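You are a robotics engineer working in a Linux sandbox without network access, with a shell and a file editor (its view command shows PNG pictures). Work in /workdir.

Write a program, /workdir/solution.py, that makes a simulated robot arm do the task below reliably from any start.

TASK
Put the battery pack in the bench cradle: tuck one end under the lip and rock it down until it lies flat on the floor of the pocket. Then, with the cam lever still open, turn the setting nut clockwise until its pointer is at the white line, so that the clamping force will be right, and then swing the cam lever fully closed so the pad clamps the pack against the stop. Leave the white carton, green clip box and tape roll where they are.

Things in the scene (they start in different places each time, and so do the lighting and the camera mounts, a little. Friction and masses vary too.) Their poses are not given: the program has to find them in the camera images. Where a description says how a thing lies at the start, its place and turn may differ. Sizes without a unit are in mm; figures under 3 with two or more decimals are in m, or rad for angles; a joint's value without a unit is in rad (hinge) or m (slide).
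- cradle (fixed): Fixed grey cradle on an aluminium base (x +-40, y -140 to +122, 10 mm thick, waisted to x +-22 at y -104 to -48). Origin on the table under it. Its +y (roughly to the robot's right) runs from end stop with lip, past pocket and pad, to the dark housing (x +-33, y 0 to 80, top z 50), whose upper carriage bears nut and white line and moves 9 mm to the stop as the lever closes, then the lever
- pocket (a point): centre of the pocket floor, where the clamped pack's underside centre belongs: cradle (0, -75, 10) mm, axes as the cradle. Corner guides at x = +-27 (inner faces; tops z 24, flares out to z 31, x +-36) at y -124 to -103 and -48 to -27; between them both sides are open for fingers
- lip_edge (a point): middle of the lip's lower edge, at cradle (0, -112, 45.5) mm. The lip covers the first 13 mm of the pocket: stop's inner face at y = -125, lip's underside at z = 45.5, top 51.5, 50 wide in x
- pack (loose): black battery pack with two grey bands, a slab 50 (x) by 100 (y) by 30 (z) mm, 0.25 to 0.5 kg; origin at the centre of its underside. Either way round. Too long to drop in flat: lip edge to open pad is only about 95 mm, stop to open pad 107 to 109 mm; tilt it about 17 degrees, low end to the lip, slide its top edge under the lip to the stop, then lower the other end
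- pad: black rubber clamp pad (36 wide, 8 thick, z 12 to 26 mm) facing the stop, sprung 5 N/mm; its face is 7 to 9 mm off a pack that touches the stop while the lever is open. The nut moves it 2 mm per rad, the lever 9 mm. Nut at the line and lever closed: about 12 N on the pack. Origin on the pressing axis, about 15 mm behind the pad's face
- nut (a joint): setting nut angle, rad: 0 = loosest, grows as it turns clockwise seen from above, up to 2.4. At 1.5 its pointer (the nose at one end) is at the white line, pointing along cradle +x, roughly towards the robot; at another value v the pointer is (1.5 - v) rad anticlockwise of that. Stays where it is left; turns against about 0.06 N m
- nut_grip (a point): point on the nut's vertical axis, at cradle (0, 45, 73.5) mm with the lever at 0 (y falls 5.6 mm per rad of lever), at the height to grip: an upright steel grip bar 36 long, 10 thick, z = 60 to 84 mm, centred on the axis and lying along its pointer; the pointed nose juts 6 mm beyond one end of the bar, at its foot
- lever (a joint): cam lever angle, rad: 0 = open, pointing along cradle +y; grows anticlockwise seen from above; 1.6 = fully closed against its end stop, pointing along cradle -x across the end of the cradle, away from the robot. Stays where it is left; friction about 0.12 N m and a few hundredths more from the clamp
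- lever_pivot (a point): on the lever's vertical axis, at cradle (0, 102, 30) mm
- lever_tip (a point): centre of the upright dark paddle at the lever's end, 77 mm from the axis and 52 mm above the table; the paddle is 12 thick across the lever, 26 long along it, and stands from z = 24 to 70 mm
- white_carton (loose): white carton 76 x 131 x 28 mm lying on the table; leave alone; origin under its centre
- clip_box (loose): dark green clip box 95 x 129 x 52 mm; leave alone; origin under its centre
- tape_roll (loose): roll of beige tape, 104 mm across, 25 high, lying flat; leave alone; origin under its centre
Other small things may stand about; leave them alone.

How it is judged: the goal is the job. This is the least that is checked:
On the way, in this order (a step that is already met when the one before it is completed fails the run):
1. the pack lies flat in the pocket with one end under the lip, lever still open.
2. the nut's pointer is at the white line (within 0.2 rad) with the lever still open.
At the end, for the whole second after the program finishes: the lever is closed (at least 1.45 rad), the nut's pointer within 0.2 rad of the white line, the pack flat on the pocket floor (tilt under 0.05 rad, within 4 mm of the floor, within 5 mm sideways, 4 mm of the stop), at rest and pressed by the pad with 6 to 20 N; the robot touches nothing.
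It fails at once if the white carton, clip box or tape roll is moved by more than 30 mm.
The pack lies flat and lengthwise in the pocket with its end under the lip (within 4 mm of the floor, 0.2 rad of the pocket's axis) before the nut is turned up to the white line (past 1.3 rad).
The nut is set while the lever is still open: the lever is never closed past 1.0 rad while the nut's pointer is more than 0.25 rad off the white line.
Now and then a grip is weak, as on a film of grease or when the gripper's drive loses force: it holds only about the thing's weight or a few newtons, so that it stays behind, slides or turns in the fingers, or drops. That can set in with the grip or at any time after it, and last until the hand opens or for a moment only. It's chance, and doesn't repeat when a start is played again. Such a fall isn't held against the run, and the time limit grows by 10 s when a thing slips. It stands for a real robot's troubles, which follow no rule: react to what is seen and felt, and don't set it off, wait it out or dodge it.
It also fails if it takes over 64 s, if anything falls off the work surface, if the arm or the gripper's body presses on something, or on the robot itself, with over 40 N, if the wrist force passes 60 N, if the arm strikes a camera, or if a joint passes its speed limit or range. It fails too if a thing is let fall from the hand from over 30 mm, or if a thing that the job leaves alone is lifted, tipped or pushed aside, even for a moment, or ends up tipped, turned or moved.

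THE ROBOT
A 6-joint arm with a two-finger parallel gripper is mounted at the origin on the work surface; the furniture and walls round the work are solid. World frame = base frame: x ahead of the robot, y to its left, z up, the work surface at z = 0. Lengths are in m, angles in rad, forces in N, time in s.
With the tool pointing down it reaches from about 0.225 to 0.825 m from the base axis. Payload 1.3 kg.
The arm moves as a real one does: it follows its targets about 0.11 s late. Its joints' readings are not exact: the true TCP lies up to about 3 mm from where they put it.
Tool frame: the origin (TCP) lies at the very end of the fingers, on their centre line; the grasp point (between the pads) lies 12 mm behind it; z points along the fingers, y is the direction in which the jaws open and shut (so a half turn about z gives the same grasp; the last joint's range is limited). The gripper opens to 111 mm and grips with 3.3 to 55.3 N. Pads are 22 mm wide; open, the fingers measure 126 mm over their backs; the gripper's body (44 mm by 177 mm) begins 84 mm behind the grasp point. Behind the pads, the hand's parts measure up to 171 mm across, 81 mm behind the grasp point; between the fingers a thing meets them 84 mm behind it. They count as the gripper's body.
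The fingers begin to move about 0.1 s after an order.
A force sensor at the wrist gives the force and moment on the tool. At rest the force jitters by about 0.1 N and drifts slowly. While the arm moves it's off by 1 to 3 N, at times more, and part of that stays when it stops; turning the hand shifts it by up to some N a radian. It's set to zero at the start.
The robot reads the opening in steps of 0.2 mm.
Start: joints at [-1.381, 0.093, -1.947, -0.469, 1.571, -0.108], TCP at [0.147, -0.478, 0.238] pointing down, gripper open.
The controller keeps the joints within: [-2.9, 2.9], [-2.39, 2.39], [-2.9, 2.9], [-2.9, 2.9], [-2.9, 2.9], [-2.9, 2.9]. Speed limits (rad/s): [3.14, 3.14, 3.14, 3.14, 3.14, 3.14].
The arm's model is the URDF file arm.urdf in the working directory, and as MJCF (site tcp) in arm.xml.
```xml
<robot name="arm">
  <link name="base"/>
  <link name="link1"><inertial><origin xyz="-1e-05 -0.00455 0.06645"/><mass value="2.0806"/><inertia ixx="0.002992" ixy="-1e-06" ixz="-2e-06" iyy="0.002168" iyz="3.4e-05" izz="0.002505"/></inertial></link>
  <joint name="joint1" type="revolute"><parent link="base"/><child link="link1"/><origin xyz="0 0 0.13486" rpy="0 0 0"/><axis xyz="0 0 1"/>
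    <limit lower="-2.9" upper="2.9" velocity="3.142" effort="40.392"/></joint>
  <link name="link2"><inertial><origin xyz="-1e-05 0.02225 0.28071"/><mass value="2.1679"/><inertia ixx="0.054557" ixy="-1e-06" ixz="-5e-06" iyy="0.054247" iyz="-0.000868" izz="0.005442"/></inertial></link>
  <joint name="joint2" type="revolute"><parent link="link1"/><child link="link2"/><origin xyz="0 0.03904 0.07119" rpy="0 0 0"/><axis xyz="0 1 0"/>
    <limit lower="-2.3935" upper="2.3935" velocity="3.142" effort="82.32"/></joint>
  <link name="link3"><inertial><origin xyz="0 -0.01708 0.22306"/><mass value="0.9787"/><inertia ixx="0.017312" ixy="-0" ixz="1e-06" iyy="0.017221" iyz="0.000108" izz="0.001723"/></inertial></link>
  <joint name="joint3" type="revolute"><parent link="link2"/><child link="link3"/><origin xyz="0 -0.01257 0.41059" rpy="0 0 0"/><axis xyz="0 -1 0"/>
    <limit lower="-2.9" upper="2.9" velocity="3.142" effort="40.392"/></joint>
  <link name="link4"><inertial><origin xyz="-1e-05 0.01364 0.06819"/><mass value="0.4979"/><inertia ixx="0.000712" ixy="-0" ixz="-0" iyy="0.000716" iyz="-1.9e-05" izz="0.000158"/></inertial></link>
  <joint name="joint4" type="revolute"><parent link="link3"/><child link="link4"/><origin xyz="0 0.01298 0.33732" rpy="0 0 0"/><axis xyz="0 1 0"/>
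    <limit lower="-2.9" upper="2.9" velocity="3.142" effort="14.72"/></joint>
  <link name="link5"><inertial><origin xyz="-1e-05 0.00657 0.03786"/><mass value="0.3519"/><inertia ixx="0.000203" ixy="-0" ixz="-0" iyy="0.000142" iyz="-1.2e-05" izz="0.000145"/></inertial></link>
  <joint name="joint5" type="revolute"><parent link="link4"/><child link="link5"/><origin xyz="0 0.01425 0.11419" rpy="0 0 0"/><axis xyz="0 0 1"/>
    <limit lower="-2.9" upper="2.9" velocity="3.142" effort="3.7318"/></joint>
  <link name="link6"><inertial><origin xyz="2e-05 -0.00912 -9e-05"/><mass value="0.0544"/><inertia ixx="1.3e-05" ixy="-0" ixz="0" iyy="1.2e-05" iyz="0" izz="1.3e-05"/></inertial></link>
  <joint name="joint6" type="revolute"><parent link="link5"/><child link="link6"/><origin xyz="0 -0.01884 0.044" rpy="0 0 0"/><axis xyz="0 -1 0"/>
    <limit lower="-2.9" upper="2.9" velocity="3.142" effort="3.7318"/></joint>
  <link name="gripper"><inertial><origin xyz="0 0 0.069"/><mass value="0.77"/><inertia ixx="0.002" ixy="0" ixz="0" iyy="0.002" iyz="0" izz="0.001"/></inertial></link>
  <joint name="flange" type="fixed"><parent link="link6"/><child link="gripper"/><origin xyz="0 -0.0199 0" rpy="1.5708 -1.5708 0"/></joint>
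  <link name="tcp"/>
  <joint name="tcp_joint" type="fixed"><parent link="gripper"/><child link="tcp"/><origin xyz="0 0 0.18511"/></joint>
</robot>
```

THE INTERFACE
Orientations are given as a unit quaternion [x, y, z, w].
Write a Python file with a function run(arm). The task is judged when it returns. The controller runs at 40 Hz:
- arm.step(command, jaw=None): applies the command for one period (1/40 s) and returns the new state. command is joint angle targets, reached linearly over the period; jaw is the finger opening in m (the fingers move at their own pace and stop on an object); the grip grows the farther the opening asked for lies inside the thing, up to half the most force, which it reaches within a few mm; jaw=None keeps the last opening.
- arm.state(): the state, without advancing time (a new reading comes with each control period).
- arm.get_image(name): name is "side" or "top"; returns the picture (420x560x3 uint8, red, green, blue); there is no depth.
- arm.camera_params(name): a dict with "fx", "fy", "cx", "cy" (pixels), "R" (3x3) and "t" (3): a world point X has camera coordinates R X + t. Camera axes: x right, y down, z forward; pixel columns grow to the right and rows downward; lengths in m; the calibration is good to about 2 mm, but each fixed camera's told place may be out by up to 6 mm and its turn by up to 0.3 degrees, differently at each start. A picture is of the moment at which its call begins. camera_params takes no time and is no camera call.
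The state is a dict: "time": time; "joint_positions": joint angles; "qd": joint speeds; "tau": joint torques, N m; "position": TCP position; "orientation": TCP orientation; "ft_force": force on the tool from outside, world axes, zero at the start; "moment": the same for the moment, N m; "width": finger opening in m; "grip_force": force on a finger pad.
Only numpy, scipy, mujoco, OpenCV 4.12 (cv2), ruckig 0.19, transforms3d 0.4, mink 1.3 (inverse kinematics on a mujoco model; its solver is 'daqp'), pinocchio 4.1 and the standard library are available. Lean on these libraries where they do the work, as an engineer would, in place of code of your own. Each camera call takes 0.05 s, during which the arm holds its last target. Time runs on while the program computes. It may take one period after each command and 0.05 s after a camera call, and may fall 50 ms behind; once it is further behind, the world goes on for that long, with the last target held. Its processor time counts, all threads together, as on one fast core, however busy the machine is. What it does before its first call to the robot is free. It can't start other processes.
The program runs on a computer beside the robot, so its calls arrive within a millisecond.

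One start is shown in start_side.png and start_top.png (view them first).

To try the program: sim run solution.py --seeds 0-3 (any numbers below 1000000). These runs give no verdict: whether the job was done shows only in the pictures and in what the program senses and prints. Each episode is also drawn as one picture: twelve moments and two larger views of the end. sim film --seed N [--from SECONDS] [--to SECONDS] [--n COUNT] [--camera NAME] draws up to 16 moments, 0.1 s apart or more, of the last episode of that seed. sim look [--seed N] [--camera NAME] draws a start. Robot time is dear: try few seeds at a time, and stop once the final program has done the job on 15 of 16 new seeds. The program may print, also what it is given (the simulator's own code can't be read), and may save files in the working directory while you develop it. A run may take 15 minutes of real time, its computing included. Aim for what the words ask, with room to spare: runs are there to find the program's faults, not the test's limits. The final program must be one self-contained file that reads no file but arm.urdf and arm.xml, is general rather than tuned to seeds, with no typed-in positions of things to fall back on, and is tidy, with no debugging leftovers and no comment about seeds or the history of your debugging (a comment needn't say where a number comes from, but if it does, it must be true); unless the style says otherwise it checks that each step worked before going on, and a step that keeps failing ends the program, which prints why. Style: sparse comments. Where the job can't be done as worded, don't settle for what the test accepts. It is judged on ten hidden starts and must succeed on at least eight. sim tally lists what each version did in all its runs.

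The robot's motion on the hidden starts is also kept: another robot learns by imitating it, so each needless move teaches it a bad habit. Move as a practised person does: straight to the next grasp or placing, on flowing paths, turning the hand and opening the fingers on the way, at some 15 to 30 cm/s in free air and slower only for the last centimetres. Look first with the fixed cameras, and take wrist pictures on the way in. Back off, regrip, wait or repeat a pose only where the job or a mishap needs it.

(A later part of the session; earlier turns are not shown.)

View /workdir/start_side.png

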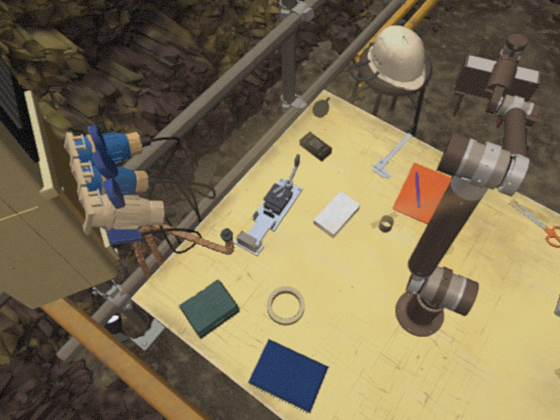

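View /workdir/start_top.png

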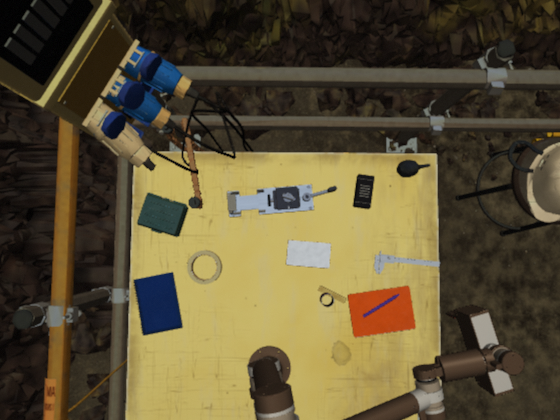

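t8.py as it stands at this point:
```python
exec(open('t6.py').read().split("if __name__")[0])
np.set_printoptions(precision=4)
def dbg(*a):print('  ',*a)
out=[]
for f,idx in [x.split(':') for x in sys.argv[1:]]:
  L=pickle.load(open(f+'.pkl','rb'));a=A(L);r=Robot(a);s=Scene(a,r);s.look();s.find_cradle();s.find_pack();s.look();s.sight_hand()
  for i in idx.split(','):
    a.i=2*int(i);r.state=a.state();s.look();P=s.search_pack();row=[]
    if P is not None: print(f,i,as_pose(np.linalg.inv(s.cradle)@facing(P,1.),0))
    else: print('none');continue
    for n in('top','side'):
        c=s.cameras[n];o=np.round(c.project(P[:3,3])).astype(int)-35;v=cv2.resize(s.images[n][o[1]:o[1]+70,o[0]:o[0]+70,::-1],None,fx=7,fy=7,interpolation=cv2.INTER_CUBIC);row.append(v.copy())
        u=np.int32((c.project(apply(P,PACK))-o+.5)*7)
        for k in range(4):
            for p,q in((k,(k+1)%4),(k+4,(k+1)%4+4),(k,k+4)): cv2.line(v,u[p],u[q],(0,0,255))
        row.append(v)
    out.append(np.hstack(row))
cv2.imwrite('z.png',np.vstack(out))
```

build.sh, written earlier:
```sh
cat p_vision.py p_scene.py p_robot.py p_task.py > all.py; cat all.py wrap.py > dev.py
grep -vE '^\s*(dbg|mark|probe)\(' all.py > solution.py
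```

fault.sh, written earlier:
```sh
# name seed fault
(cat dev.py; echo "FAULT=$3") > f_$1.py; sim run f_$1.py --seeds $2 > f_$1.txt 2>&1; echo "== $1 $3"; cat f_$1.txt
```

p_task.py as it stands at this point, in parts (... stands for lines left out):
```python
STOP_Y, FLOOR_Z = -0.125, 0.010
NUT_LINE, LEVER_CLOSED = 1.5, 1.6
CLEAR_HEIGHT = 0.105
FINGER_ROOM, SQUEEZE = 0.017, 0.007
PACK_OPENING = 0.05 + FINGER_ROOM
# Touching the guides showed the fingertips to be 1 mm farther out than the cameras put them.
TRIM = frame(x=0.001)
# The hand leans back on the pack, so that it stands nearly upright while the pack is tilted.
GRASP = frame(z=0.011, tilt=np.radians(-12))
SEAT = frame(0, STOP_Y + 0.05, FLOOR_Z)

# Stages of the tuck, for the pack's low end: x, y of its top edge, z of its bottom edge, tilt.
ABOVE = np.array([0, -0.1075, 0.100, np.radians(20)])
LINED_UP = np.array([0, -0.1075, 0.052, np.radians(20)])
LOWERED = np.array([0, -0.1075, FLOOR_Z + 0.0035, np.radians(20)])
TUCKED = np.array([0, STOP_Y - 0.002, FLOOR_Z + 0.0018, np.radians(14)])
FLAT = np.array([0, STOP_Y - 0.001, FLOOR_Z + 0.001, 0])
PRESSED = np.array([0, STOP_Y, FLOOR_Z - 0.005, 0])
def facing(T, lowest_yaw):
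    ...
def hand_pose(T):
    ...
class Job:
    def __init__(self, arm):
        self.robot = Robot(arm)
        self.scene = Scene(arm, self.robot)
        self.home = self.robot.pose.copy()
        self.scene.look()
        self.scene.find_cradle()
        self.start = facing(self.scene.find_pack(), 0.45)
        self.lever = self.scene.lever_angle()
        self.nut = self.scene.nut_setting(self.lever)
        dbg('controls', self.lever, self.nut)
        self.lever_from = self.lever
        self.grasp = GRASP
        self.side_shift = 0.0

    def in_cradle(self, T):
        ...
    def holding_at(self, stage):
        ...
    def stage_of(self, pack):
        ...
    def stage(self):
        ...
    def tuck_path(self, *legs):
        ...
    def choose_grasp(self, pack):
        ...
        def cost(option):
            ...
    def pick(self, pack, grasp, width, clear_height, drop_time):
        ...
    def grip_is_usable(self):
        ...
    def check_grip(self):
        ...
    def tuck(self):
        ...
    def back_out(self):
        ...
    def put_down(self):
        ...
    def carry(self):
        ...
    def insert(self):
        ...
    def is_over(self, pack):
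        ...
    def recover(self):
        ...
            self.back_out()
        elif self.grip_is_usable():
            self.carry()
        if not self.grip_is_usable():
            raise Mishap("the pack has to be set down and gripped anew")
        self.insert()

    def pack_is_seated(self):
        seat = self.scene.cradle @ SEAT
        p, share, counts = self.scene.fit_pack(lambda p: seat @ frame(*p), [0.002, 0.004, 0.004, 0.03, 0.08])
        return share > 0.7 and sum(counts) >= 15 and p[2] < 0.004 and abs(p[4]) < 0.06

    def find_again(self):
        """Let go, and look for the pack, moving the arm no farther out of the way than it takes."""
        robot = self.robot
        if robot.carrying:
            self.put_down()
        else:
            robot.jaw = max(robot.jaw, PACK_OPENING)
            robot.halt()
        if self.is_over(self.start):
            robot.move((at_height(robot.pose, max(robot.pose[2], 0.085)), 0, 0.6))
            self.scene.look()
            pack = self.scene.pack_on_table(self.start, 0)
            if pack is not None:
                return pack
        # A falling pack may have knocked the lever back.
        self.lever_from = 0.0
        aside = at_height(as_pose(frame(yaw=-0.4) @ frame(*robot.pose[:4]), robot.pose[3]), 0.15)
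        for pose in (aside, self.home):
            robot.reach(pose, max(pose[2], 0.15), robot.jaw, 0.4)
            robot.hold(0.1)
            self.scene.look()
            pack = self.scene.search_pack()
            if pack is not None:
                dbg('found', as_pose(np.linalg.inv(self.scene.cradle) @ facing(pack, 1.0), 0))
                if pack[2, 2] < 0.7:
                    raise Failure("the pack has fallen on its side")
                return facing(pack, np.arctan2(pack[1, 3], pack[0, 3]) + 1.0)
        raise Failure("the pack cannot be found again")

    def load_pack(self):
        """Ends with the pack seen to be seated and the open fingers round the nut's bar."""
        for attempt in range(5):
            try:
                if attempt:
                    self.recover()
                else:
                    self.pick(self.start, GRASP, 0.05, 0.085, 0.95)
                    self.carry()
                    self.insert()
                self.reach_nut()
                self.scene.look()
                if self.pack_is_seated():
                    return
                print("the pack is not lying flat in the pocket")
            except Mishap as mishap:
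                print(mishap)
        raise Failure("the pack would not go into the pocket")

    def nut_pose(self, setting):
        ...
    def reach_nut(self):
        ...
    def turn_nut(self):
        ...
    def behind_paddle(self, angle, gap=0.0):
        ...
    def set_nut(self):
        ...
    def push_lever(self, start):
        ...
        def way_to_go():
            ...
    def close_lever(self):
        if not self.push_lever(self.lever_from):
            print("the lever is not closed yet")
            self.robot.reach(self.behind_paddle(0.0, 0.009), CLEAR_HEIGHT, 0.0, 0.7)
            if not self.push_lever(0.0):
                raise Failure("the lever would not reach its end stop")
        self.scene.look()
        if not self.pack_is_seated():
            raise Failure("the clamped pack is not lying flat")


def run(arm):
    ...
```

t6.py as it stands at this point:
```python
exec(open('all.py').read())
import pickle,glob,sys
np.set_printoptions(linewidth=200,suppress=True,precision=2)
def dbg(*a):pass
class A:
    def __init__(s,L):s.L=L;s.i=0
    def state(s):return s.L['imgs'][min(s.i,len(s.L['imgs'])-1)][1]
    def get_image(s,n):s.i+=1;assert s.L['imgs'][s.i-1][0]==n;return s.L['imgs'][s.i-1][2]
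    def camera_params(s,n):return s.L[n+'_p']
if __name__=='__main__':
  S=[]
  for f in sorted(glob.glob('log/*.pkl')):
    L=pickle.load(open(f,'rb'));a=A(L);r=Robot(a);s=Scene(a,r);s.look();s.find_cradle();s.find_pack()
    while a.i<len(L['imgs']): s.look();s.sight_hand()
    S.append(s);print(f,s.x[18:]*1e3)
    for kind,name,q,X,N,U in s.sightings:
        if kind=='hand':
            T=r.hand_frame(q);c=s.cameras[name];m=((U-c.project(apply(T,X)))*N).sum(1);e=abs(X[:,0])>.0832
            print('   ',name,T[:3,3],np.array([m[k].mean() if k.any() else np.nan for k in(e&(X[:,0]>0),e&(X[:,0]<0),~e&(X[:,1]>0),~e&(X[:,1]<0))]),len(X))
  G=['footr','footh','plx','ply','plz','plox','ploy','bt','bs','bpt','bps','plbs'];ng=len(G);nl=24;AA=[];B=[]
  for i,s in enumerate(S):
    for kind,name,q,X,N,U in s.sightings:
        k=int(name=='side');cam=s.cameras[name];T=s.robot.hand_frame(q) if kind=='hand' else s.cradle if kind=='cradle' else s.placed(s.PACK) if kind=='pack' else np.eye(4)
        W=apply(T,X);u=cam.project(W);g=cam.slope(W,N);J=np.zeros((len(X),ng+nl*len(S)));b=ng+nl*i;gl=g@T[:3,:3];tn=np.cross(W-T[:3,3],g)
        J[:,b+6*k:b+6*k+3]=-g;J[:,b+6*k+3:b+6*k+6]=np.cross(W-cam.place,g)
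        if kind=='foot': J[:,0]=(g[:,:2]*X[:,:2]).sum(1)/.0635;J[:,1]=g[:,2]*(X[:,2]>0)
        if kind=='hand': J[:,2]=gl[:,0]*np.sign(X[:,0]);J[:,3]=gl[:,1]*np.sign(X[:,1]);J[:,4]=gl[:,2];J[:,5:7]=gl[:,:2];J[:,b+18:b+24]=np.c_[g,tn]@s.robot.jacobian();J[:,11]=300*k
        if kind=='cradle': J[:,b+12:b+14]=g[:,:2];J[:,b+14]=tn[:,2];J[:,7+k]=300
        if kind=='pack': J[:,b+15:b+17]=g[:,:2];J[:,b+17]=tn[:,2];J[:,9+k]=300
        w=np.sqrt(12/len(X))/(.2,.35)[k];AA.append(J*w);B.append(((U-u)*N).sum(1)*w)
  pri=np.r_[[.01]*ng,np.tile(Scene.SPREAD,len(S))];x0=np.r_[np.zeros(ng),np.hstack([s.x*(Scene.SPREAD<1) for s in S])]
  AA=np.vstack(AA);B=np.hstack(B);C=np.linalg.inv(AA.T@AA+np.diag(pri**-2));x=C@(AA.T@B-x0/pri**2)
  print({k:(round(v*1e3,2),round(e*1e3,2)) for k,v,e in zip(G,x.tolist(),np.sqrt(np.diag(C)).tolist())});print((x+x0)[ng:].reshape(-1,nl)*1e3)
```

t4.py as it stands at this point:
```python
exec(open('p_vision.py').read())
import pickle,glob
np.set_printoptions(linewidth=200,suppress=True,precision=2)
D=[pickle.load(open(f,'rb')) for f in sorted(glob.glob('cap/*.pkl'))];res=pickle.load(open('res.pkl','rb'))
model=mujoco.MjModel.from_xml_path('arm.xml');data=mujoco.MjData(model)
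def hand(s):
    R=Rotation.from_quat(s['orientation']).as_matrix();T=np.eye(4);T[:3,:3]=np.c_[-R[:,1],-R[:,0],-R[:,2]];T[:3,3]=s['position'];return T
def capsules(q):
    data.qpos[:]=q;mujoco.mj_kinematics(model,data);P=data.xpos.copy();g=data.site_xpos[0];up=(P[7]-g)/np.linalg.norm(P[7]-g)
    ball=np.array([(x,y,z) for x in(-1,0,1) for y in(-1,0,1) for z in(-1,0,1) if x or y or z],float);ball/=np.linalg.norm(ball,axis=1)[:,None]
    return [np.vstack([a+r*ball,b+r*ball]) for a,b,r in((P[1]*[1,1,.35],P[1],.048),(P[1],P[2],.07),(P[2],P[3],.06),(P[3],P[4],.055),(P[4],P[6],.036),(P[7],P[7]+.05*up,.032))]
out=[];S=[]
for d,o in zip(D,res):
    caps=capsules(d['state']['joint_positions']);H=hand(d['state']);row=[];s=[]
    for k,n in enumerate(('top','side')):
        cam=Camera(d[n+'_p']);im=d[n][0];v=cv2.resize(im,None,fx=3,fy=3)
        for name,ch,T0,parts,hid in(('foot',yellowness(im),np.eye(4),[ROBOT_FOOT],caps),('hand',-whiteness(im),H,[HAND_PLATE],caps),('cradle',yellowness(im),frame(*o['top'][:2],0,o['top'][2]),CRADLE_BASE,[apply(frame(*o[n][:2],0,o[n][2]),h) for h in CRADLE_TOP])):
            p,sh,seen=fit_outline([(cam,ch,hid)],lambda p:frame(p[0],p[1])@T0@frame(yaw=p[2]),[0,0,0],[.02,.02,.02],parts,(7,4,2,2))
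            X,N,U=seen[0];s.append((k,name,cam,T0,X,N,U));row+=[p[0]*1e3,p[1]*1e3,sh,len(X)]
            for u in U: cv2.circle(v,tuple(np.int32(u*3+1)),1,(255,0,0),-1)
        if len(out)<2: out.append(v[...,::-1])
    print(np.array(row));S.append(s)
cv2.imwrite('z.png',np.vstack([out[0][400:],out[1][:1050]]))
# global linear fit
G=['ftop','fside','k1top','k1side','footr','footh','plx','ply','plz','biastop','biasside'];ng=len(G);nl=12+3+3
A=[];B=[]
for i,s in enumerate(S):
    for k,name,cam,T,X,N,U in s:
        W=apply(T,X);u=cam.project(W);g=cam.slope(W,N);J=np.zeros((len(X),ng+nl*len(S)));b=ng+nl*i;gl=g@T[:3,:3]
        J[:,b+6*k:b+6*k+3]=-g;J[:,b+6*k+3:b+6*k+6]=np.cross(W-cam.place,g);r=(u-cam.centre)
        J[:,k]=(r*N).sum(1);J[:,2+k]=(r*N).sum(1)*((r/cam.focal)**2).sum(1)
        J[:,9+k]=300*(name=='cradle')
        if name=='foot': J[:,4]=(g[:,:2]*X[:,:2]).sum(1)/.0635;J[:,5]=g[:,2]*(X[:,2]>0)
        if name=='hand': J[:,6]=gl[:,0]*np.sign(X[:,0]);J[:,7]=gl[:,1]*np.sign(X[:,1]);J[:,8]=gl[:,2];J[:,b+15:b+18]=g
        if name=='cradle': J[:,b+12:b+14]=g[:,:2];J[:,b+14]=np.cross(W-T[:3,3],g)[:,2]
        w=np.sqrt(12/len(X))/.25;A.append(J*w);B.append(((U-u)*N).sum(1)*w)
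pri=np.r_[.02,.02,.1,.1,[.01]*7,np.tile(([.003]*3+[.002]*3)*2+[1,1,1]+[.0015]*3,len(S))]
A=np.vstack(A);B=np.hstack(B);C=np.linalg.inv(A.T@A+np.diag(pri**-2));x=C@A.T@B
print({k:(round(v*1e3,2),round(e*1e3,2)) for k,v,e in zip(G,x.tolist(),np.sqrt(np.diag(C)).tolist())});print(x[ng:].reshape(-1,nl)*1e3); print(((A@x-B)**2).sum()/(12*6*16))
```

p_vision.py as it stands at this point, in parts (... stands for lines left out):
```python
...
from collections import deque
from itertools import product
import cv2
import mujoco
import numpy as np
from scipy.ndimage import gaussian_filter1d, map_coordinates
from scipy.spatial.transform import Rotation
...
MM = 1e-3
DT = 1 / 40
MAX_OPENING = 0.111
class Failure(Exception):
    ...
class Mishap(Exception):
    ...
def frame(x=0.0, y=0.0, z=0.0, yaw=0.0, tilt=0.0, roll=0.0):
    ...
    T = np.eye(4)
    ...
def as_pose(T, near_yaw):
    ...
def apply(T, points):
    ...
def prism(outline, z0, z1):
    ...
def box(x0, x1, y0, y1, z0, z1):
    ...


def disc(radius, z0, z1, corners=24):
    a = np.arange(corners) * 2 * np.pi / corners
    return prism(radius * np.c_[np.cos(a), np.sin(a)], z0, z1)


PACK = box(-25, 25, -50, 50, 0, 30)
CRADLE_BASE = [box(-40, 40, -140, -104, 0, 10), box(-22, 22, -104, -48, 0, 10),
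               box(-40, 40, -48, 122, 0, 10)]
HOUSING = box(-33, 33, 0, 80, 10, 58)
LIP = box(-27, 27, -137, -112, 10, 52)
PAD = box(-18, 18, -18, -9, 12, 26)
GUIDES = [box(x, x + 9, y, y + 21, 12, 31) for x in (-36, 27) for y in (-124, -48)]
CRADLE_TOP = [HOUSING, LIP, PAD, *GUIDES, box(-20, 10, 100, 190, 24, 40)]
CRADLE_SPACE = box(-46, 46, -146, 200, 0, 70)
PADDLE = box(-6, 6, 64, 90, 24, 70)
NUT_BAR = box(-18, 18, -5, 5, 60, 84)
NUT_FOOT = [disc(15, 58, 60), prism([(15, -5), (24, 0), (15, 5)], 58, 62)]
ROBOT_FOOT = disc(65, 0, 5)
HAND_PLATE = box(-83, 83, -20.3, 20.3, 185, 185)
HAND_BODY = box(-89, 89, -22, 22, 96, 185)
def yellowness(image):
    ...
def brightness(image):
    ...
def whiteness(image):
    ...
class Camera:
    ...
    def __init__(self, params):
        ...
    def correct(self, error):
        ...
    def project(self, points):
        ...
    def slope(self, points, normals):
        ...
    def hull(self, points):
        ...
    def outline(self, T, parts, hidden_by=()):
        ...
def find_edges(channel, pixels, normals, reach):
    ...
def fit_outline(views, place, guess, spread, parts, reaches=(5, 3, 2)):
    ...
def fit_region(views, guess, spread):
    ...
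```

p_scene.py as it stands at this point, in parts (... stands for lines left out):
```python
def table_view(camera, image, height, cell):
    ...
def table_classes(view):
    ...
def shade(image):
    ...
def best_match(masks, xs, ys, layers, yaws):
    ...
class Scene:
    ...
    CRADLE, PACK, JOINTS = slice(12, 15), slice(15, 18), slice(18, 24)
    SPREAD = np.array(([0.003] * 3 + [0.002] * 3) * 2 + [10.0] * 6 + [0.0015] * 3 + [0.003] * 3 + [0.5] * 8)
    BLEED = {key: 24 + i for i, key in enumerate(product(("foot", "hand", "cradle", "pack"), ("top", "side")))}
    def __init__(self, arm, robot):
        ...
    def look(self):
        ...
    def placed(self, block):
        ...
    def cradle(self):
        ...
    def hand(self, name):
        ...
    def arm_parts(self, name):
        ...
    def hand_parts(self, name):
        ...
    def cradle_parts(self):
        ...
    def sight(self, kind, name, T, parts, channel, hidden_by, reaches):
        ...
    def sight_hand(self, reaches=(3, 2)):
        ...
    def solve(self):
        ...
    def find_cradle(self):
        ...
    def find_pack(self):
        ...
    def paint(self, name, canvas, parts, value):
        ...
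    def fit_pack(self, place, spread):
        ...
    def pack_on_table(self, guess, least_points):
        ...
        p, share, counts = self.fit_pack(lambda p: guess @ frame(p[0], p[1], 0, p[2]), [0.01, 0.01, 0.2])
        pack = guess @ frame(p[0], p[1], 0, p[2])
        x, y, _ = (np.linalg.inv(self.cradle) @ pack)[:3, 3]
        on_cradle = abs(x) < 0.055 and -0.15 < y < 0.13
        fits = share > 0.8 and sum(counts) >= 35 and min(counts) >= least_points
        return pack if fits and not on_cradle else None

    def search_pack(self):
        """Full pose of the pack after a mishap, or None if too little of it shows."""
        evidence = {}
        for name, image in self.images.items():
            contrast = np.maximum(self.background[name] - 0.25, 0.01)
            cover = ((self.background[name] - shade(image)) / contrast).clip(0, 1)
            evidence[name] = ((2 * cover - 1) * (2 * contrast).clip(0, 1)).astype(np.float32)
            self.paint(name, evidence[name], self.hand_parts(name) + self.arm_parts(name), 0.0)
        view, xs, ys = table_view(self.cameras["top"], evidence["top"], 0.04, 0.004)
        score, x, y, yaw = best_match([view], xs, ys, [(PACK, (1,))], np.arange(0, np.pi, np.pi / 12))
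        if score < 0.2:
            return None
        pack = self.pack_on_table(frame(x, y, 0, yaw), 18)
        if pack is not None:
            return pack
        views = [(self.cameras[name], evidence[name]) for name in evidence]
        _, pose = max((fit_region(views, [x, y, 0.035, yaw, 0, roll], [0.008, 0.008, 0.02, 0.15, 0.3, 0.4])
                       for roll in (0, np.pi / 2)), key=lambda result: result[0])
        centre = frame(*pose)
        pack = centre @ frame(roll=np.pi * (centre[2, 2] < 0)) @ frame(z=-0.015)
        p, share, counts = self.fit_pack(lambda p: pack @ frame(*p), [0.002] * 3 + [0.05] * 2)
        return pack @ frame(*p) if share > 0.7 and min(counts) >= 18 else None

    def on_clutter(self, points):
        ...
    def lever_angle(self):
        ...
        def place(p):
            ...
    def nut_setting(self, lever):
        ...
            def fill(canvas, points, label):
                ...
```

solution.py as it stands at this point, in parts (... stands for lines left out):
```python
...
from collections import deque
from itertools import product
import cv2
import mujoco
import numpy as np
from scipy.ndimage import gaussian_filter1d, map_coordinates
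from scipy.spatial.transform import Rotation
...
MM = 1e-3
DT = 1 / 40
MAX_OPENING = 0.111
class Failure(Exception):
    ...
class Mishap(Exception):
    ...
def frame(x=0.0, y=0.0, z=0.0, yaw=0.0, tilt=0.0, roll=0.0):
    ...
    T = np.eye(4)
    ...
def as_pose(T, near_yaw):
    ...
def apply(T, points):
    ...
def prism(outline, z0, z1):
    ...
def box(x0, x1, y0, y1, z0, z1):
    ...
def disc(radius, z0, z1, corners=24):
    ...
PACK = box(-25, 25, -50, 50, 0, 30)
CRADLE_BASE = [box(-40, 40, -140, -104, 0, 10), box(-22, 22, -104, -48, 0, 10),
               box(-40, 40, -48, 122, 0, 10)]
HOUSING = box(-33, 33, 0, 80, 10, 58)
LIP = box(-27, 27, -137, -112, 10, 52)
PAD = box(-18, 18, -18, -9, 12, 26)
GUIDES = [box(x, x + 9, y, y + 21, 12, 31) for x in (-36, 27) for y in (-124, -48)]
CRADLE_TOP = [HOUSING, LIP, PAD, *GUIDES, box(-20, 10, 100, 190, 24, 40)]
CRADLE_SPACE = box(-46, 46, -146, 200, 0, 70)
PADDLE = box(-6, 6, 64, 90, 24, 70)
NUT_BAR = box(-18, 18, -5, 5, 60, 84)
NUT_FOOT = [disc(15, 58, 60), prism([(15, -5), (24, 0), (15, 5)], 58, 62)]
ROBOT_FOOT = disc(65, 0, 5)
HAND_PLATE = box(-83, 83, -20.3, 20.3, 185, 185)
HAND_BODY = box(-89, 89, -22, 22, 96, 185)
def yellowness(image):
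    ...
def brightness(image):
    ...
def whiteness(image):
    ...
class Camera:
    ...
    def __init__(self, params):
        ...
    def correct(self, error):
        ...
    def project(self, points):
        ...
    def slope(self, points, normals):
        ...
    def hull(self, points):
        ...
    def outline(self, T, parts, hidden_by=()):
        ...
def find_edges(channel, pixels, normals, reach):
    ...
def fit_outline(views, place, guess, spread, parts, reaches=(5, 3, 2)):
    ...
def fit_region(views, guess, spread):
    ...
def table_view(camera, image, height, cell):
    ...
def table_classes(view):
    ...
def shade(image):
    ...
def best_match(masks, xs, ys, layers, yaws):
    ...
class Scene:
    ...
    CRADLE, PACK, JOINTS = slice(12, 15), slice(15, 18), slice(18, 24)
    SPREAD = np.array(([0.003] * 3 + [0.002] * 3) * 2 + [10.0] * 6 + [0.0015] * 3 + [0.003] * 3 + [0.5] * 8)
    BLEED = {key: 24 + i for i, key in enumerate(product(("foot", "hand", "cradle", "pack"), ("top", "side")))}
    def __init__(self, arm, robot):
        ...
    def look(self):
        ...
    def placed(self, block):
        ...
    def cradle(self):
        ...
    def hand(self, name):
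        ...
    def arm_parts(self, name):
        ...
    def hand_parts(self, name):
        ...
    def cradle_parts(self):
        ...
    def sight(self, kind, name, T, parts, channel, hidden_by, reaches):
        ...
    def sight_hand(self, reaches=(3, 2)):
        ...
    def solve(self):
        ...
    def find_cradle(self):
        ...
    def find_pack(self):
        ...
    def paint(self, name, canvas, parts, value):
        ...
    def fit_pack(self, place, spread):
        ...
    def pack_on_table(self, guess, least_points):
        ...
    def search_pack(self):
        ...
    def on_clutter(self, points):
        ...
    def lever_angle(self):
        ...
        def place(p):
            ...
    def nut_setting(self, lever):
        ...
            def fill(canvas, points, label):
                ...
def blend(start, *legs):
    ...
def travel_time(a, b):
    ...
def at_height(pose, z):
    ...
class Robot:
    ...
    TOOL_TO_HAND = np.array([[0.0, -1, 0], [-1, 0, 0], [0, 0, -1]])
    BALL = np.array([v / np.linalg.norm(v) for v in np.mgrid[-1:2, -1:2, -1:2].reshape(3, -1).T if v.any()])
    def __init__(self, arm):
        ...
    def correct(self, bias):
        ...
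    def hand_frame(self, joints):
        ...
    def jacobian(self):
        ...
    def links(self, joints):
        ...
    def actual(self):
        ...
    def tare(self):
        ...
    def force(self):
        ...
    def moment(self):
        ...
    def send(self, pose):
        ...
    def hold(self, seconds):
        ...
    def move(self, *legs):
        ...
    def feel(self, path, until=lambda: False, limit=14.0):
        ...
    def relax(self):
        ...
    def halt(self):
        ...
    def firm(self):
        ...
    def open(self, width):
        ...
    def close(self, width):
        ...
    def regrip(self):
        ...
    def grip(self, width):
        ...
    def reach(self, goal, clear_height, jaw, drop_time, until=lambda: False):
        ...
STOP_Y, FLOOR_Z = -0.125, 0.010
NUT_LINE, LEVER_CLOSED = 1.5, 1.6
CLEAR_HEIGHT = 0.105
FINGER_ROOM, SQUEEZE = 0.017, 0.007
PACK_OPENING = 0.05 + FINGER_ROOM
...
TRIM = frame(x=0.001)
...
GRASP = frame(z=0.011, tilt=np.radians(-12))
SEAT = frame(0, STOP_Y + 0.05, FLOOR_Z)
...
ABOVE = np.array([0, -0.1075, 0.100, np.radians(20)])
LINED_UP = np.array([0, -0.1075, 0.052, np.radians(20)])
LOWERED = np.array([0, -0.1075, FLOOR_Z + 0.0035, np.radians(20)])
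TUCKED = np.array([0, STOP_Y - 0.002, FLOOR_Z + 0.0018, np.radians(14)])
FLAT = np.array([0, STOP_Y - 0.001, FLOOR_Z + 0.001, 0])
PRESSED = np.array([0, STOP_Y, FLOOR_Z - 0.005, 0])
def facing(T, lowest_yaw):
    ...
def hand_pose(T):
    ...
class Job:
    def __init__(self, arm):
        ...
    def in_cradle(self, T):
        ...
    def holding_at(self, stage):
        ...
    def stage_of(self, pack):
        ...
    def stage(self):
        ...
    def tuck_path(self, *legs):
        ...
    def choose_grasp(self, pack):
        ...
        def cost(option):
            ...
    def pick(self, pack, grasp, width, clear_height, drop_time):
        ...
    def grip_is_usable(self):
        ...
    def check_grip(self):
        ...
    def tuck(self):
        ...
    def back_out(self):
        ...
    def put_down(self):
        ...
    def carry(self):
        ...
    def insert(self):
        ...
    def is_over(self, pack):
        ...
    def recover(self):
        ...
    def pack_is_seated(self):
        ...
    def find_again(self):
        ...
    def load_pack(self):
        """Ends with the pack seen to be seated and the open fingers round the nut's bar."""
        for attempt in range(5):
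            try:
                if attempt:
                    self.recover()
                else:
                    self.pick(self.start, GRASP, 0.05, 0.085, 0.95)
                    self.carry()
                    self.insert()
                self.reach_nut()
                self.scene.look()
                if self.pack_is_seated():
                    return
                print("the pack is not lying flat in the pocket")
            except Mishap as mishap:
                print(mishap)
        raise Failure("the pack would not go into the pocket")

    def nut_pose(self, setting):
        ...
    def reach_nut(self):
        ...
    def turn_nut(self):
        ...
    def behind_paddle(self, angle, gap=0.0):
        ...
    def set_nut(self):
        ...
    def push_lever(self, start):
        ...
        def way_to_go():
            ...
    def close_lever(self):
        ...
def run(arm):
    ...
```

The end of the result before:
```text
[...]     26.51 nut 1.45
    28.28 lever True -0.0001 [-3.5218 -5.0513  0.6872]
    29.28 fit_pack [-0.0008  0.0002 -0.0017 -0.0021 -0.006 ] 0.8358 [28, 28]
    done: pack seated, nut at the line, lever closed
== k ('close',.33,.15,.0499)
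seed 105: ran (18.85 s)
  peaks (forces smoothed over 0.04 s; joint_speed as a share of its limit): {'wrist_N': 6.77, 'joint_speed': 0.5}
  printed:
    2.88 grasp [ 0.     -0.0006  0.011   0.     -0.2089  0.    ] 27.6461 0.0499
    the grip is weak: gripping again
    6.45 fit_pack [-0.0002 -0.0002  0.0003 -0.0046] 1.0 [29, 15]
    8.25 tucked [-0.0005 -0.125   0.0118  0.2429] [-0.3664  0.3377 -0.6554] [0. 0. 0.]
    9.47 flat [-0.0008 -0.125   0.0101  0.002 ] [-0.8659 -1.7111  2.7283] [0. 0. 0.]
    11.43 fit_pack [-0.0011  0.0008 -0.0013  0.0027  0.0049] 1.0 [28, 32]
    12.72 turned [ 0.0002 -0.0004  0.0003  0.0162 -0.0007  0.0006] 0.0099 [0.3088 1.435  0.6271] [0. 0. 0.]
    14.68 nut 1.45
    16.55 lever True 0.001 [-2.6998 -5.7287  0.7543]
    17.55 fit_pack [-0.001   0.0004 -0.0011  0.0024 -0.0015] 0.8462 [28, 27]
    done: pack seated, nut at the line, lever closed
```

```bash
cd /workdir; python - <<'E'
s=open('p_task.py').read()
a=s.index("    def pack_is_seated");b=s.index("    def find_again")
s=s[:a]+'''    def pack_is_seated(self):
        """Whether the pictures fit a pack flat in the pocket, and better than one propped on the pad."""
        fits = []
        for guess in (SEAT, *PROPPED):
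            start = self.scene.cradle @ guess
            p, share, counts = self.scene.fit_pack(lambda p: start @ frame(*p), [0.002, 0.004, 0.004, 0.03, 0.08])
            fits.append((share * (sum(counts) >= 15), self.stage_of(start @ frame(*p))))
        share, (_, _, z, tilt) = max(fits, key=lambda fit: fit[0])
        dbg('seated', fits)
        return share > 0.7 and z < FLOOR_Z + 0.005 and abs(tilt) < 0.07

'''+s[b:]
s=s.replace("SEAT = frame(0, STOP_Y + 0.05, FLOOR_Z)\n","SEAT = frame(0, STOP_Y + 0.05, FLOOR_Z)\nPROPPED = [frame(0, y, FLOOR_Z, 0, np.arctan2(0.016, -0.017 - y)) @ frame(y=0.05) for y in (-0.112, -0.1)]\n")
open('p_task.py','w').write(s)
E
sh build.sh; F='grep -vE controls|drawn|log/|1.run|fit_pack'; sh fault.sh m 106 "('tuck',1.2,2.1,.058)" | $F; cp log/96235.pkl m.pkl
cat > t10.py <<'E'
exec(open('t6.py').read().split("if __name__")[0])
np.set_printoptions(precision=3)
def dbg(*a):
    if a[0]=='seated': print('   ',*[(round(float(s),2),p[1:]) for s,p in a[1]],end=' ')
for f in ['c.pkl','m.pkl']+glob.glob('log/*.pkl'):
  L=pickle.load(open(f,'rb'));a=A(L);j=Job(a);j.scene.look();j.scene.sight_hand()
  for i in range(4,len(L['imgs']),2):
    st=L['imgs'][i][1];T=np.linalg.inv(j.scene.cradle)@j.robot.hand_frame(st['joint_positions'])
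    if (abs(T[1,3]-.045)<.01 and abs(T[0,3])<.01) or (T[0,3]<-.06 and abs(T[1,3]-.12)<.02) or (f=='c.pkl' and i==6):
      a.i=i;j.robot.state=st;j.scene.look();print(j.pack_is_seated(),f,round(st['time']))
E
python t10.py
```

```text
== m ('tuck',1.2,2.1,.058)
seed 106: ran (30.82 s, 0.14 s of it while the program computed)
  peaks (forces smoothed over 0.04 s; joint_speed as a share of its limit): {'wrist_N': 9.78, 'joint_speed': 0.56}
  printed:
    3.09 grasp [ 0.     -0.0007  0.0112  0.     -0.2099  0.    ] 27.6336 0.0499
    7.89 tucked [-0.0004 -0.1272  0.0125  0.2464] [0.0023 0.2102 3.5544] [0.     0.     0.0003]
    8.84 flat [-0.0006 -0.1196  0.0107  0.015 ] [-0.1454 -0.4465  3.1088] [0.     0.     0.0005]
    10.69 seated [(np.float64(0.7910447761194029), array([-0.0016, -0.1249,  0.0114,  0.0099])), (np.float64(1.0), array([-0.0013, -0.1166,  0.0092,  0.1589])), (np.float64(0.9264705882352942), array([-0.0014, -0.1053,  0.0098,  0.178 ]))]
    the pack is not lying flat in the pocket
    12.89 found [ 0.0001 -0.0584  0.0162 -0.0596  0.3098  0.0017]
    16.67 grasp [ 0.     -0.0042  0.011   0.     -0.2105  0.    ] 25.1082 0.0502
    the pack has shifted in the fingers
    20.29 tucked [ 0.0007 -0.1241  0.01    0.2435] [ 1.0458 -1.1772 -3.9188] [ 0.0003 -0.0006 -0.0007]
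    21.24 flat [-0.0016 -0.1252  0.0113  0.0106] [-3.1982 -1.5365  4.3512] [ 0.     -0.0013 -0.0015]
    23.19 seated [(np.float64(1.0), array([-0.0027, -0.1235,  0.0098, -0.0086])), (np.float64(0.9655172413793104), array([-0.0024, -0.116 ,  0.0074,  0.1474])), (np.float64(0.7352941176470589), array([-0.0021, -0.1056,  0.0074,  0.2058]))]
    24.79 turned [-0.0004  0.      0.0002  0.0104  0.0002  0.0025] 0.0099 [-1.8211  2.2143  4.3896] [-0.0012  0.0007  0.0017]
    26.72 nut 1.5
    28.52 lever True 0.0005 [-2.7182 -5.5092  0.1801]
    29.52 seated [(np.float64(0.8307692307692308), array([-0.0027, -0.1241,  0.0101, -0.0077])), (np.float64(0.9473684210526315), array([-0.0024, -0.116 ,  0.0075,  0.1463])), (np.float64(0.6911764705882353), array([-0.0023, -0.1052,  0.0076,  0.19  ]))]
    stopped: the clamped pack is not lying flat
    (0.86, array([-0.124,  0.008,  0.034])) (0.94, array([-0.118,  0.006,  0.223])) (0.95, array([-0.106,  0.007,  0.236])) False c.pkl 8
    (0.96, array([-0.124,  0.01 , -0.006])) (0.79, array([-0.116,  0.006,  0.152])) (0.68, array([-0.105,  0.006,  0.214])) True c.pkl 38
    (0.91, array([-0.133,  0.011,  0.02 ])) (1.0, array([-0.117,  0.009,  0.16 ])) (0.93, array([-0.105,  0.01 ,  0.18 ])) False m.pkl 11
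    (1.0, array([-0.123,  0.009, -0.007])) (0.95, array([-0.116,  0.007,  0.149])) (0.74, array([-0.106,  0.007,  0.204])) True m.pkl 23
    (0.83, array([-0.124,  0.01 , -0.005])) (0.91, array([-0.116,  0.007,  0.15 ])) (0.69, array([-0.105,  0.007,  0.192])) False m.pkl 29
    (1.0, array([-0.125,  0.01 , -0.012])) (0.93, array([-0.116,  0.006,  0.158])) (0.78, array([-0.106,  0.006,  0.224])) True log/28648.pkl 17
    (1.0, array([-0.123,  0.01 , -0.011])) (0.9, array([-0.116,  0.007,  0.149])) (0.86, array([-0.112,  0.006,  0.209])) True log/18283.pkl 23
    (1.0, array([-0.125,  0.009,  0.   ])) (0.94, array([-0.116,  0.007,  0.16 ])) (0.67, array([-0.105,  0.008,  0.193])) True log/56445.pkl 10
    (1.0, array([-0.124,  0.008, -0.002])) (0.93, array([-0.116,  0.005,  0.155])) (0.75, array([-0.105,  0.005,  0.211])) True log/77757.pkl 21
    (1.0, array([-0.125,  0.008, -0.003])) (0.96, array([-0.117,  0.005,  0.159])) (0.82, array([-0.105,  0.005,  0.208])) True log/61913.pkl 23
    (0.84, array([-0.125,  0.009, -0.006])) (0.9, array([-0.116,  0.005,  0.149])) (0.74, array([-0.105,  0.005,  0.195])) False log/61913.pkl 29
    (1.0, array([-0.124,  0.008,  0.006])) (0.95, array([-0.116,  0.006,  0.149])) (0.82, array([-0.105,  0.006,  0.205])) True log/85846.pkl 11
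    (0.85, array([-0.125,  0.009,  0.   ])) (0.93, array([-0.116,  0.006,  0.15 ])) (0.73, array([-0.105,  0.006,  0.201])) False log/85846.pkl 17
    (1.0, array([-0.125,  0.008,  0.   ])) (0.91, array([-0.116,  0.006,  0.161])) (0.86, array([-0.113,  0.005,  0.214])) True log/25299.pkl 10
    (1.0, array([-0.124,  0.009, -0.01 ])) (0.92, array([-0.115,  0.006,  0.135])) (0.76, array([-0.105,  0.006,  0.211])) True log/31498.pkl 19
    (1.0, array([-0.125,  0.009, -0.001])) (0.95, array([-0.116,  0.006,  0.156])) (0.79, array([-0.105,  0.006,  0.207])) True log/8921.pkl 11
    (0.84, array([-0.125,  0.009, -0.   ])) (0.92, array([-0.116,  0.006,  0.154])) (0.74, array([-0.105,  0.006,  0.19 ])) False log/8921.pkl 21
    (1.0, array([-0.125,  0.009, -0.015])) (0.89, array([-0.116,  0.006,  0.143])) (0.8, array([-0.105,  0.006,  0.202])) True log/72388.pkl 10
    (0.85, array([-0.124,  0.009, -0.017])) (0.88, array([-0.116,  0.006,  0.143])) (0.57, array([-0.105,  0.006,  0.203])) False log/72388.pkl 16
    (1.0, array([-0.125,  0.009, -0.012])) (0.9, array([-0.116,  0.005,  0.16 ])) (0.72, array([-0.106,  0.006,  0.218])) True log/34140.pkl 17
    (1.0, array([-0.124,  0.009,  0.011])) (0.93, array([-0.117,  0.008,  0.167])) (0.76, array([-0.105,  0.009,  0.192])) True log/48045.pkl 11
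    (0.83, array([-0.126,  0.009,  0.013])) (0.91, array([-0.117,  0.008,  0.169])) (0.75, array([-0.105,  0.009,  0.19 ])) False log/48045.pkl 18
    (1.0, array([-0.125,  0.009,  0.001])) (0.95, array([-0.116,  0.006,  0.148])) (0.79, array([-0.105,  0.007,  0.21 ])) True log/63380.pkl 27
    (1.0, array([-0.125,  0.009, -0.007])) (0.89, array([-0.116,  0.006,  0.149])) (0.85, array([-0.112,  0.005,  0.221])) True log/28527.pkl 11
    (0.91, array([-0.133,  0.011,  0.02 ])) (1.0, array([-0.117,  0.009,  0.16 ])) (0.93, array([-0.105,  0.01 ,  0.18 ])) False log/96235.pkl 11
    (1.0, array([-0.123,  0.009, -0.007])) (0.95, array([-0.116,  0.007,  0.149])) (0.74, array([-0.106,  0.007,  0.204])) True log/96235.pkl 23
    (0.83, array([-0.124,  0.01 , -0.005])) (0.91, array([-0.116,  0.007,  0.15 ])) (0.69, array([-0.105,  0.007,  0.192])) False log/96235.pkl 29
    (1.0, array([-0.125,  0.008,  0.011])) (0.95, array([-0.116,  0.006,  0.152])) (0.73, array([-0.105,  0.007,  0.184])) True log/74304.pkl 11
    (0.86, array([-0.125,  0.008,  0.008])) (0.93, array([-0.116,  0.006,  0.153])) (0.73, array([-0.105,  0.007,  0.186])) False log/74304.pkl 17
    (1.0, array([-0.123,  0.009, -0.007])) (0.83, array([-0.116,  0.005,  0.157])) (0.84, array([-0.113,  0.004,  0.203])) True log/89648.pkl 13
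    (1.0, array([-0.125,  0.01 , -0.001])) (0.92, array([-0.117,  0.008,  0.169])) (0.8, array([-0.106,  0.008,  0.2  ])) True log/46617.pkl 11
    (1.0, array([-0.125,  0.01 , -0.004])) (0.9, array([-0.117,  0.008,  0.168])) (0.81, array([-0.105,  0.009,  0.196])) True log/46617.pkl 17
```

```bash
cd /workdir; python - <<'E'
s=open('p_task.py').read()
a=s.index("    def pack_is_seated");b=s.index("    def find_again")
s=s[:a]+s[b:]
s=s.replace("self.pack_is_seated()","self.scene.pack_is_seated()")
a=s.index("SEAT = frame");b=s.index("\n# Stages");s=s[:a]+s[b:]
s=s.replace('''        self.scene.look()
        if not self.scene.pack_is_seated():
            raise Failure("the clamped pack is not lying flat")
''','')
open('p_task.py','w').write(s)
s=open('p_vision.py').read()
s=s.replace("CRADLE_SPACE =","SEAT = frame(0, -0.075, 0.01)\nON_PAD = frame(0, -0.11, 0.01, 0, 0.17) @ frame(y=0.05)\nCRADLE_SPACE =");open('p_vision.py','w').write(s)
s=open('p_scene.py').read()
a=s.index("    def search_pack");b=s.index("        view, xs, ys = table_view(self.cameras[\"top\"], evidence")
s=s[:a]+'''    def evidence(self):
        """Per camera: +1 where the pack covers the background, -1 where not, 0 where it cannot be told."""
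        evidence = {}
        for name, image in self.images.items():
            contrast = np.maximum(self.background[name] - 0.25, 0.01)
            cover = ((self.background[name] - shade(image)) / contrast).clip(0, 1)
            evidence[name] = ((2 * cover - 1) * (2 * contrast).clip(0, 1)).astype(np.float32)
            self.paint(name, evidence[name], self.hand_parts(name) + self.arm_parts(name), 0.0)
        return evidence

    def pack_is_seated(self):
        """Whether the pack is in the pocket, and the space it would fill if propped on the pad is free."""
        seat = self.cradle @ SEAT
        _, share, counts = self.fit_pack(lambda p: seat @ frame(*p), [0.002, 0.004, 0.004, 0.03, 0.08])
        space = []
        for name, evidence in self.evidence().items():
            mask = np.zeros(evidence.shape, np.uint8)
            self.paint(name, mask, [apply(self.cradle @ ON_PAD, PACK)], 1)
            self.paint(name, mask, [apply(seat, box(-26, 26, -50, 52, 0, 30))], 0)
            space.append(evidence[mask > 0])
        space = np.concatenate(space)
        dbg('seated', share, counts, space.sum() / abs(space).sum(), abs(space).sum())
        return share > 0.7 and sum(counts) >= 15 and space.sum() <= 0

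    def search_pack(self):
        """Full pose of the pack after a mishap, or None if too little of it shows."""
        evidence = self.evidence()
'''+s[b:]
open('p_scene.py','w').write(s)
E
sh build.sh; sed -i "s/    if a\[0\]=='seated'.*/    if a[0]=='seated': print(round(a[1],2),a[2],round(a[3],2),round(a[4],1),end=' ')/; s/j.pack_is/j.scene.pack_is/; s/ or (T\[0,3\]<-.06 and abs(T\[1,3\]-.12)<.02)//" t10.py; python t10.py; python t8.py m:4
```

```text
0.86 [20, 36] 0.48 98.2 False c.pkl 8
0.96 [25, 39] -0.99 115.0 True c.pkl 38
0.91 [25, 36] 0.11 94.7 False m.pkl 11
1.0 [28, 39] -1.0 118.5 True m.pkl 23
1.0 [29, 37] -0.98 90.5 True log/28648.pkl 17
1.0 [26, 28] -0.88 109.6 True log/18283.pkl 23
1.0 [22, 29] -0.98 97.4 True log/56445.pkl 10
1.0 [29, 27] -0.92 99.9 True log/77757.pkl 21
1.0 [28, 39] -1.0 93.7 True log/61913.pkl 23
1.0 [28, 31] -1.0 117.6 True log/85846.pkl 11
1.0 [24, 40] -1.0 139.5 True log/25299.pkl 10
1.0 [27, 39] -1.0 117.1 True log/31498.pkl 19
1.0 [26, 32] -1.0 113.9 True log/8921.pkl 11
1.0 [26, 35] -1.0 93.6 True log/72388.pkl 10
1.0 [26, 39] -1.0 132.4 True log/34140.pkl 17
1.0 [26, 39] -1.0 81.4 True log/48045.pkl 11
1.0 [26, 34] -1.0 114.0 True log/63380.pkl 27
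1.0 [26, 38] -0.99 101.3 True log/28527.pkl 11
0.91 [25, 36] 0.11 94.7 False log/96235.pkl 11
1.0 [28, 39] -1.0 118.5 True log/96235.pkl 23
1.0 [26, 38] -1.0 120.6 True log/74304.pkl 11
1.0 [25, 29] -0.77 99.8 True log/89648.pkl 13
1.0 [20, 29] -0.99 62.6 True log/46617.pkl 11
   fit_pack [ 0.0067  0.0003 -0.0224] 0.864406779661017 [19, 32]
   fit_pack [ 0.     -0.      0.0004  0.      0.0062] 1.0 [29, 30]
m 4 [-0.     -0.0588  0.0157 -0.0553  0.2994  0.0013]
```

```bash
cd /workdir; python - <<'E'
s=open('p_vision.py').read()
s=s.replace("ON_PAD = frame(0, -0.11, 0.01, 0, 0.17) @ frame(y=0.05)\n","")
s=s.replace('''PACK = box(-25''','''def on_pad(y):
    """A pack in the pocket with its low edge on the floor at y and its other end propped on the pad."""
    return frame(0, y, 0.01, 0, np.arctan2(0.016, -0.017 - y)) @ frame(y=0.05)


PACK = box(-25''',1)
open('p_vision.py','w').write(s)
s=open('p_scene.py').read()
s=s.replace("self.cradle @ ON_PAD","self.cradle @ on_pad(-0.11)").replace("space.sum() <= 0\n","space.sum() <= -0.4 * abs(space).sum()\n")
s=s.replace('''shows."""
        evidence = self.evidence()
''','''shows."""
        if self.pack_is_seated():
            return self.cradle @ SEAT
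        evidence = self.evidence()
''')
s=s.replace('''        return pack @ frame(*p) if share > 0.7 and min(counts) >= 18 else None
''','''        if share < 0.7 or min(counts) < 18:
            return None
        pack = pack @ frame(*p)
        x, y, z, yaw, _, _ = as_pose(np.linalg.inv(self.cradle) @ pack, 0)
        if abs(x) < 0.004 and -0.072 < y < -0.046 and 0.012 < z < 0.025 and abs(np.sin(yaw)) < 0.12:
            return self.cradle @ on_pad(y - 0.049)
        return pack
''')
open('p_scene.py','w').write(s)
E
sh build.sh;  F='grep -vE controls|drawn|log/|1.run'; sh fault.sh m 106 "('tuck',1.2,2.1,.058)" | $F;  sh fault.sh n 107 "('close',2.1,.4,.056)" | $F; sh fault.sh o 100 "('close',1.7,.4,.056)" | $F
```

```text
== m ('tuck',1.2,2.1,.058)
seed 106: ran (31.04 s, 0.22 s of it while the program computed)
  peaks (forces smoothed over 0.04 s; joint_speed as a share of its limit): {'wrist_N': 7.42, 'joint_speed': 0.56}
  printed:
    3.11 grasp [ 0.     -0.0007  0.0112  0.     -0.2099  0.    ] 27.6333 0.0499
    6.11 fit_pack [-0.0001 -0.0011  0.0012 -0.007 ] 1.0 [29, 11]
    7.91 tucked [-0.0003 -0.1273  0.0125  0.2463] [-0.1591  0.0485  3.6023] [0.     0.     0.0004]
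    8.86 flat [-0.0006 -0.1196  0.0108  0.015 ] [ 0.0304 -0.2906  3.336 ] [0.     0.     0.0006]
    10.71 fit_pack [ 0.0007 -0.0075  0.0017  0.0116  0.0361] 0.9552 [25, 39]
    10.71 seated 0.9552 [25, 39] -0.07247498 94.58411
    the pack is not lying flat in the pocket
    12.83 fit_pack [ 0.0007 -0.0076  0.0016  0.0117  0.0367] 0.9559 [26, 39]
    12.83 seated 0.9559 [26, 39] -0.07500273 93.000374
    12.83 fit_pack [0.0053 0.0004 0.0081] 0.7759 [14, 31]
    12.97 fit_pack [-0.0004 -0.      0.0005  0.0048  0.0087] 1.0 [30, 30]
    12.97 found [ 0.     -0.0583  0.0187  0.      0.1749 -0.    ]
    16.77 grasp [ 0.     -0.0022  0.0111  0.     -0.2102  0.    ] 27.596 0.0499
    18.59 fit_pack [-0.0005 -0.0037 -0.001  -0.0514] 1.0 [30, 23]
    the pack has shifted in the fingers
    20.39 tucked [-0.0002 -0.1236  0.0117  0.2465] [-0.2448 -0.4863  0.0152] [0. 0. 0.]
    21.59 flat [-0.0004 -0.1251  0.0104  0.0021] [-1.2247 -0.8915  3.1753] [0. 0. 0.]
    23.52 fit_pack [-0.001   0.0014 -0.001  -0.0031 -0.0034] 1.0 [26, 39]
    23.52 seated 1.0 [26, 39] -0.99986786 125.02181
    25.12 turned [-0.0009  0.      0.0003  0.0118 -0.0001  0.0016] 0.0099 [1.6409 1.2267 1.2454] [-0.0024  0.0009  0.0036]
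    27.04 nut 1.55
    28.84 lever True 0.0005 [-2.809  -5.5127  0.0988]
    done: pack seated, nut at the line, lever closed
== n ('close',2.1,.4,.056)
seed 107: ran (25.77 s, 0.07 s of it while the program computed)
  peaks (forces smoothed over 0.04 s; joint_speed as a share of its limit): {'wrist_N': 11.21, 'joint_speed': 0.6}
  printed:
    3.34 grasp [ 0.      0.0003  0.0119  0.     -0.2084  0.    ] 27.6413 0.0499
    the grip is weak: gripping again
    the pack slipped out of the fingers
    7.42 fit_pack [ 0.0019 -0.     -0.0019 -0.0017 -0.0029] 0.1915 [9, 0]
    7.42 seated 0.1915 [9, 0] -0.9891923 65.80188
    7.42 fit_pack [-0.0031 -0.0024  0.1105] 1.0 [62, 46]
    7.42 found [ 0.085   0.1642  0.     -2.0792  0.      0.    ]
    10.97 grasp [ 0.     -0.0003  0.0109  0.     -0.2096  0.    ] 27.65 0.0499
    13.59 fit_pack [-0.0002 -0.      0.0016 -0.0192] 1.0 [27, 10]
    15.39 tucked [ 0.002  -0.126   0.0091  0.2455] [ 0.8648 -0.7601 -0.6578] [0. 0. 0.]
    16.54 flat [-0.0001 -0.1248  0.0111  0.0041] [-0.4978 -0.2723  3.8999] [0. 0. 0.]
    18.47 fit_pack [-0.0005  0.      0.0004 -0.0034 -0.0016] 1.0 [19, 28]
    18.47 seated 1.0 [19, 28] -0.91736466 64.66692
    19.99 turned [-0.0012  0.0009  0.0003  0.0211  0.0024 -0.0008] 0.0099 [ 2.5537 -1.9185  1.3506] [-0.002   0.001   0.0042]
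    21.92 nut 1.5
    23.57 lever True -0.0004 [ 4.7047 -5.1304 -2.5592]
    done: pack seated, nut at the line, lever closed
== o ('close',1.7,.4,.056)
seed 100: ran (31.55 s, 0.2 s of it while the program computed)
  peaks (forces smoothed over 0.04 s; joint_speed as a share of its limit): {'wrist_N': 6.68, 'joint_speed': 0.7}
  printed:
    2.98 grasp [ 0.     -0.0004  0.0111  0.     -0.2093  0.    ] 27.6365 0.0499
    the pack slipped out of the fingers
    6.62 fit_pack [ 0.0025 -0.     -0.004  -0.0013 -0.0036] 0.197 [13, 0]
    6.62 seated 0.197 [13, 0] -1.0 117.24519
    6.62 fit_pack [-0.0013  0.0011  0.058 ] 0.6129 [30, 27]
    6.78 fit_pack [ 0.0015 -0.0004  0.0016 -0.0128  0.0056] 0.9149 [45, 41]
    6.78 found [ 0.057   0.047   0.0059 -0.0096 -0.0272 -0.0005]
    10.00 grasp [-0.0001 -0.      0.0111 -1.5708 -0.0002  0.    ] 27.5705 0.1001
    the pack has to be set down and gripped anew
    14.43 fit_pack [-0.001  -0.0025 -0.0081] 1.0 [54, 35]
    16.90 grasp [ 0.     -0.0004  0.0113  0.     -0.2101  0.    ] 27.6497 0.0499
    19.45 fit_pack [-0.0004 -0.0008  0.0011  0.0107] 1.0 [29, 14]
    21.25 tucked [-0.0002 -0.1252  0.0116  0.2494] [-0.2567 -0.4515 -0.0416] [0. 0. 0.]
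    22.43 flat [-0.0009 -0.1245  0.0103  0.0015] [-0.4005 -0.3772  2.6395] [0. 0. 0.]
    24.45 fit_pack [-0.0009  0.     -0.0009 -0.0045 -0.0113] 1.0 [26, 35]
    24.45 seated 1.0 [26, 35] -0.9997762 94.65746
    25.65 turned [ 0.0002  0.      0.0002  0.0206 -0.0006  0.0007] 0.0099 [ 0.0204 -0.3627  1.0264] [0. 0. 0.]
    27.57 nut 1.5
    29.35 lever True 0.0003 [-3.5069 -5.1687  0.132 ]
    done: pack seated, nut at the line, lever closed
```

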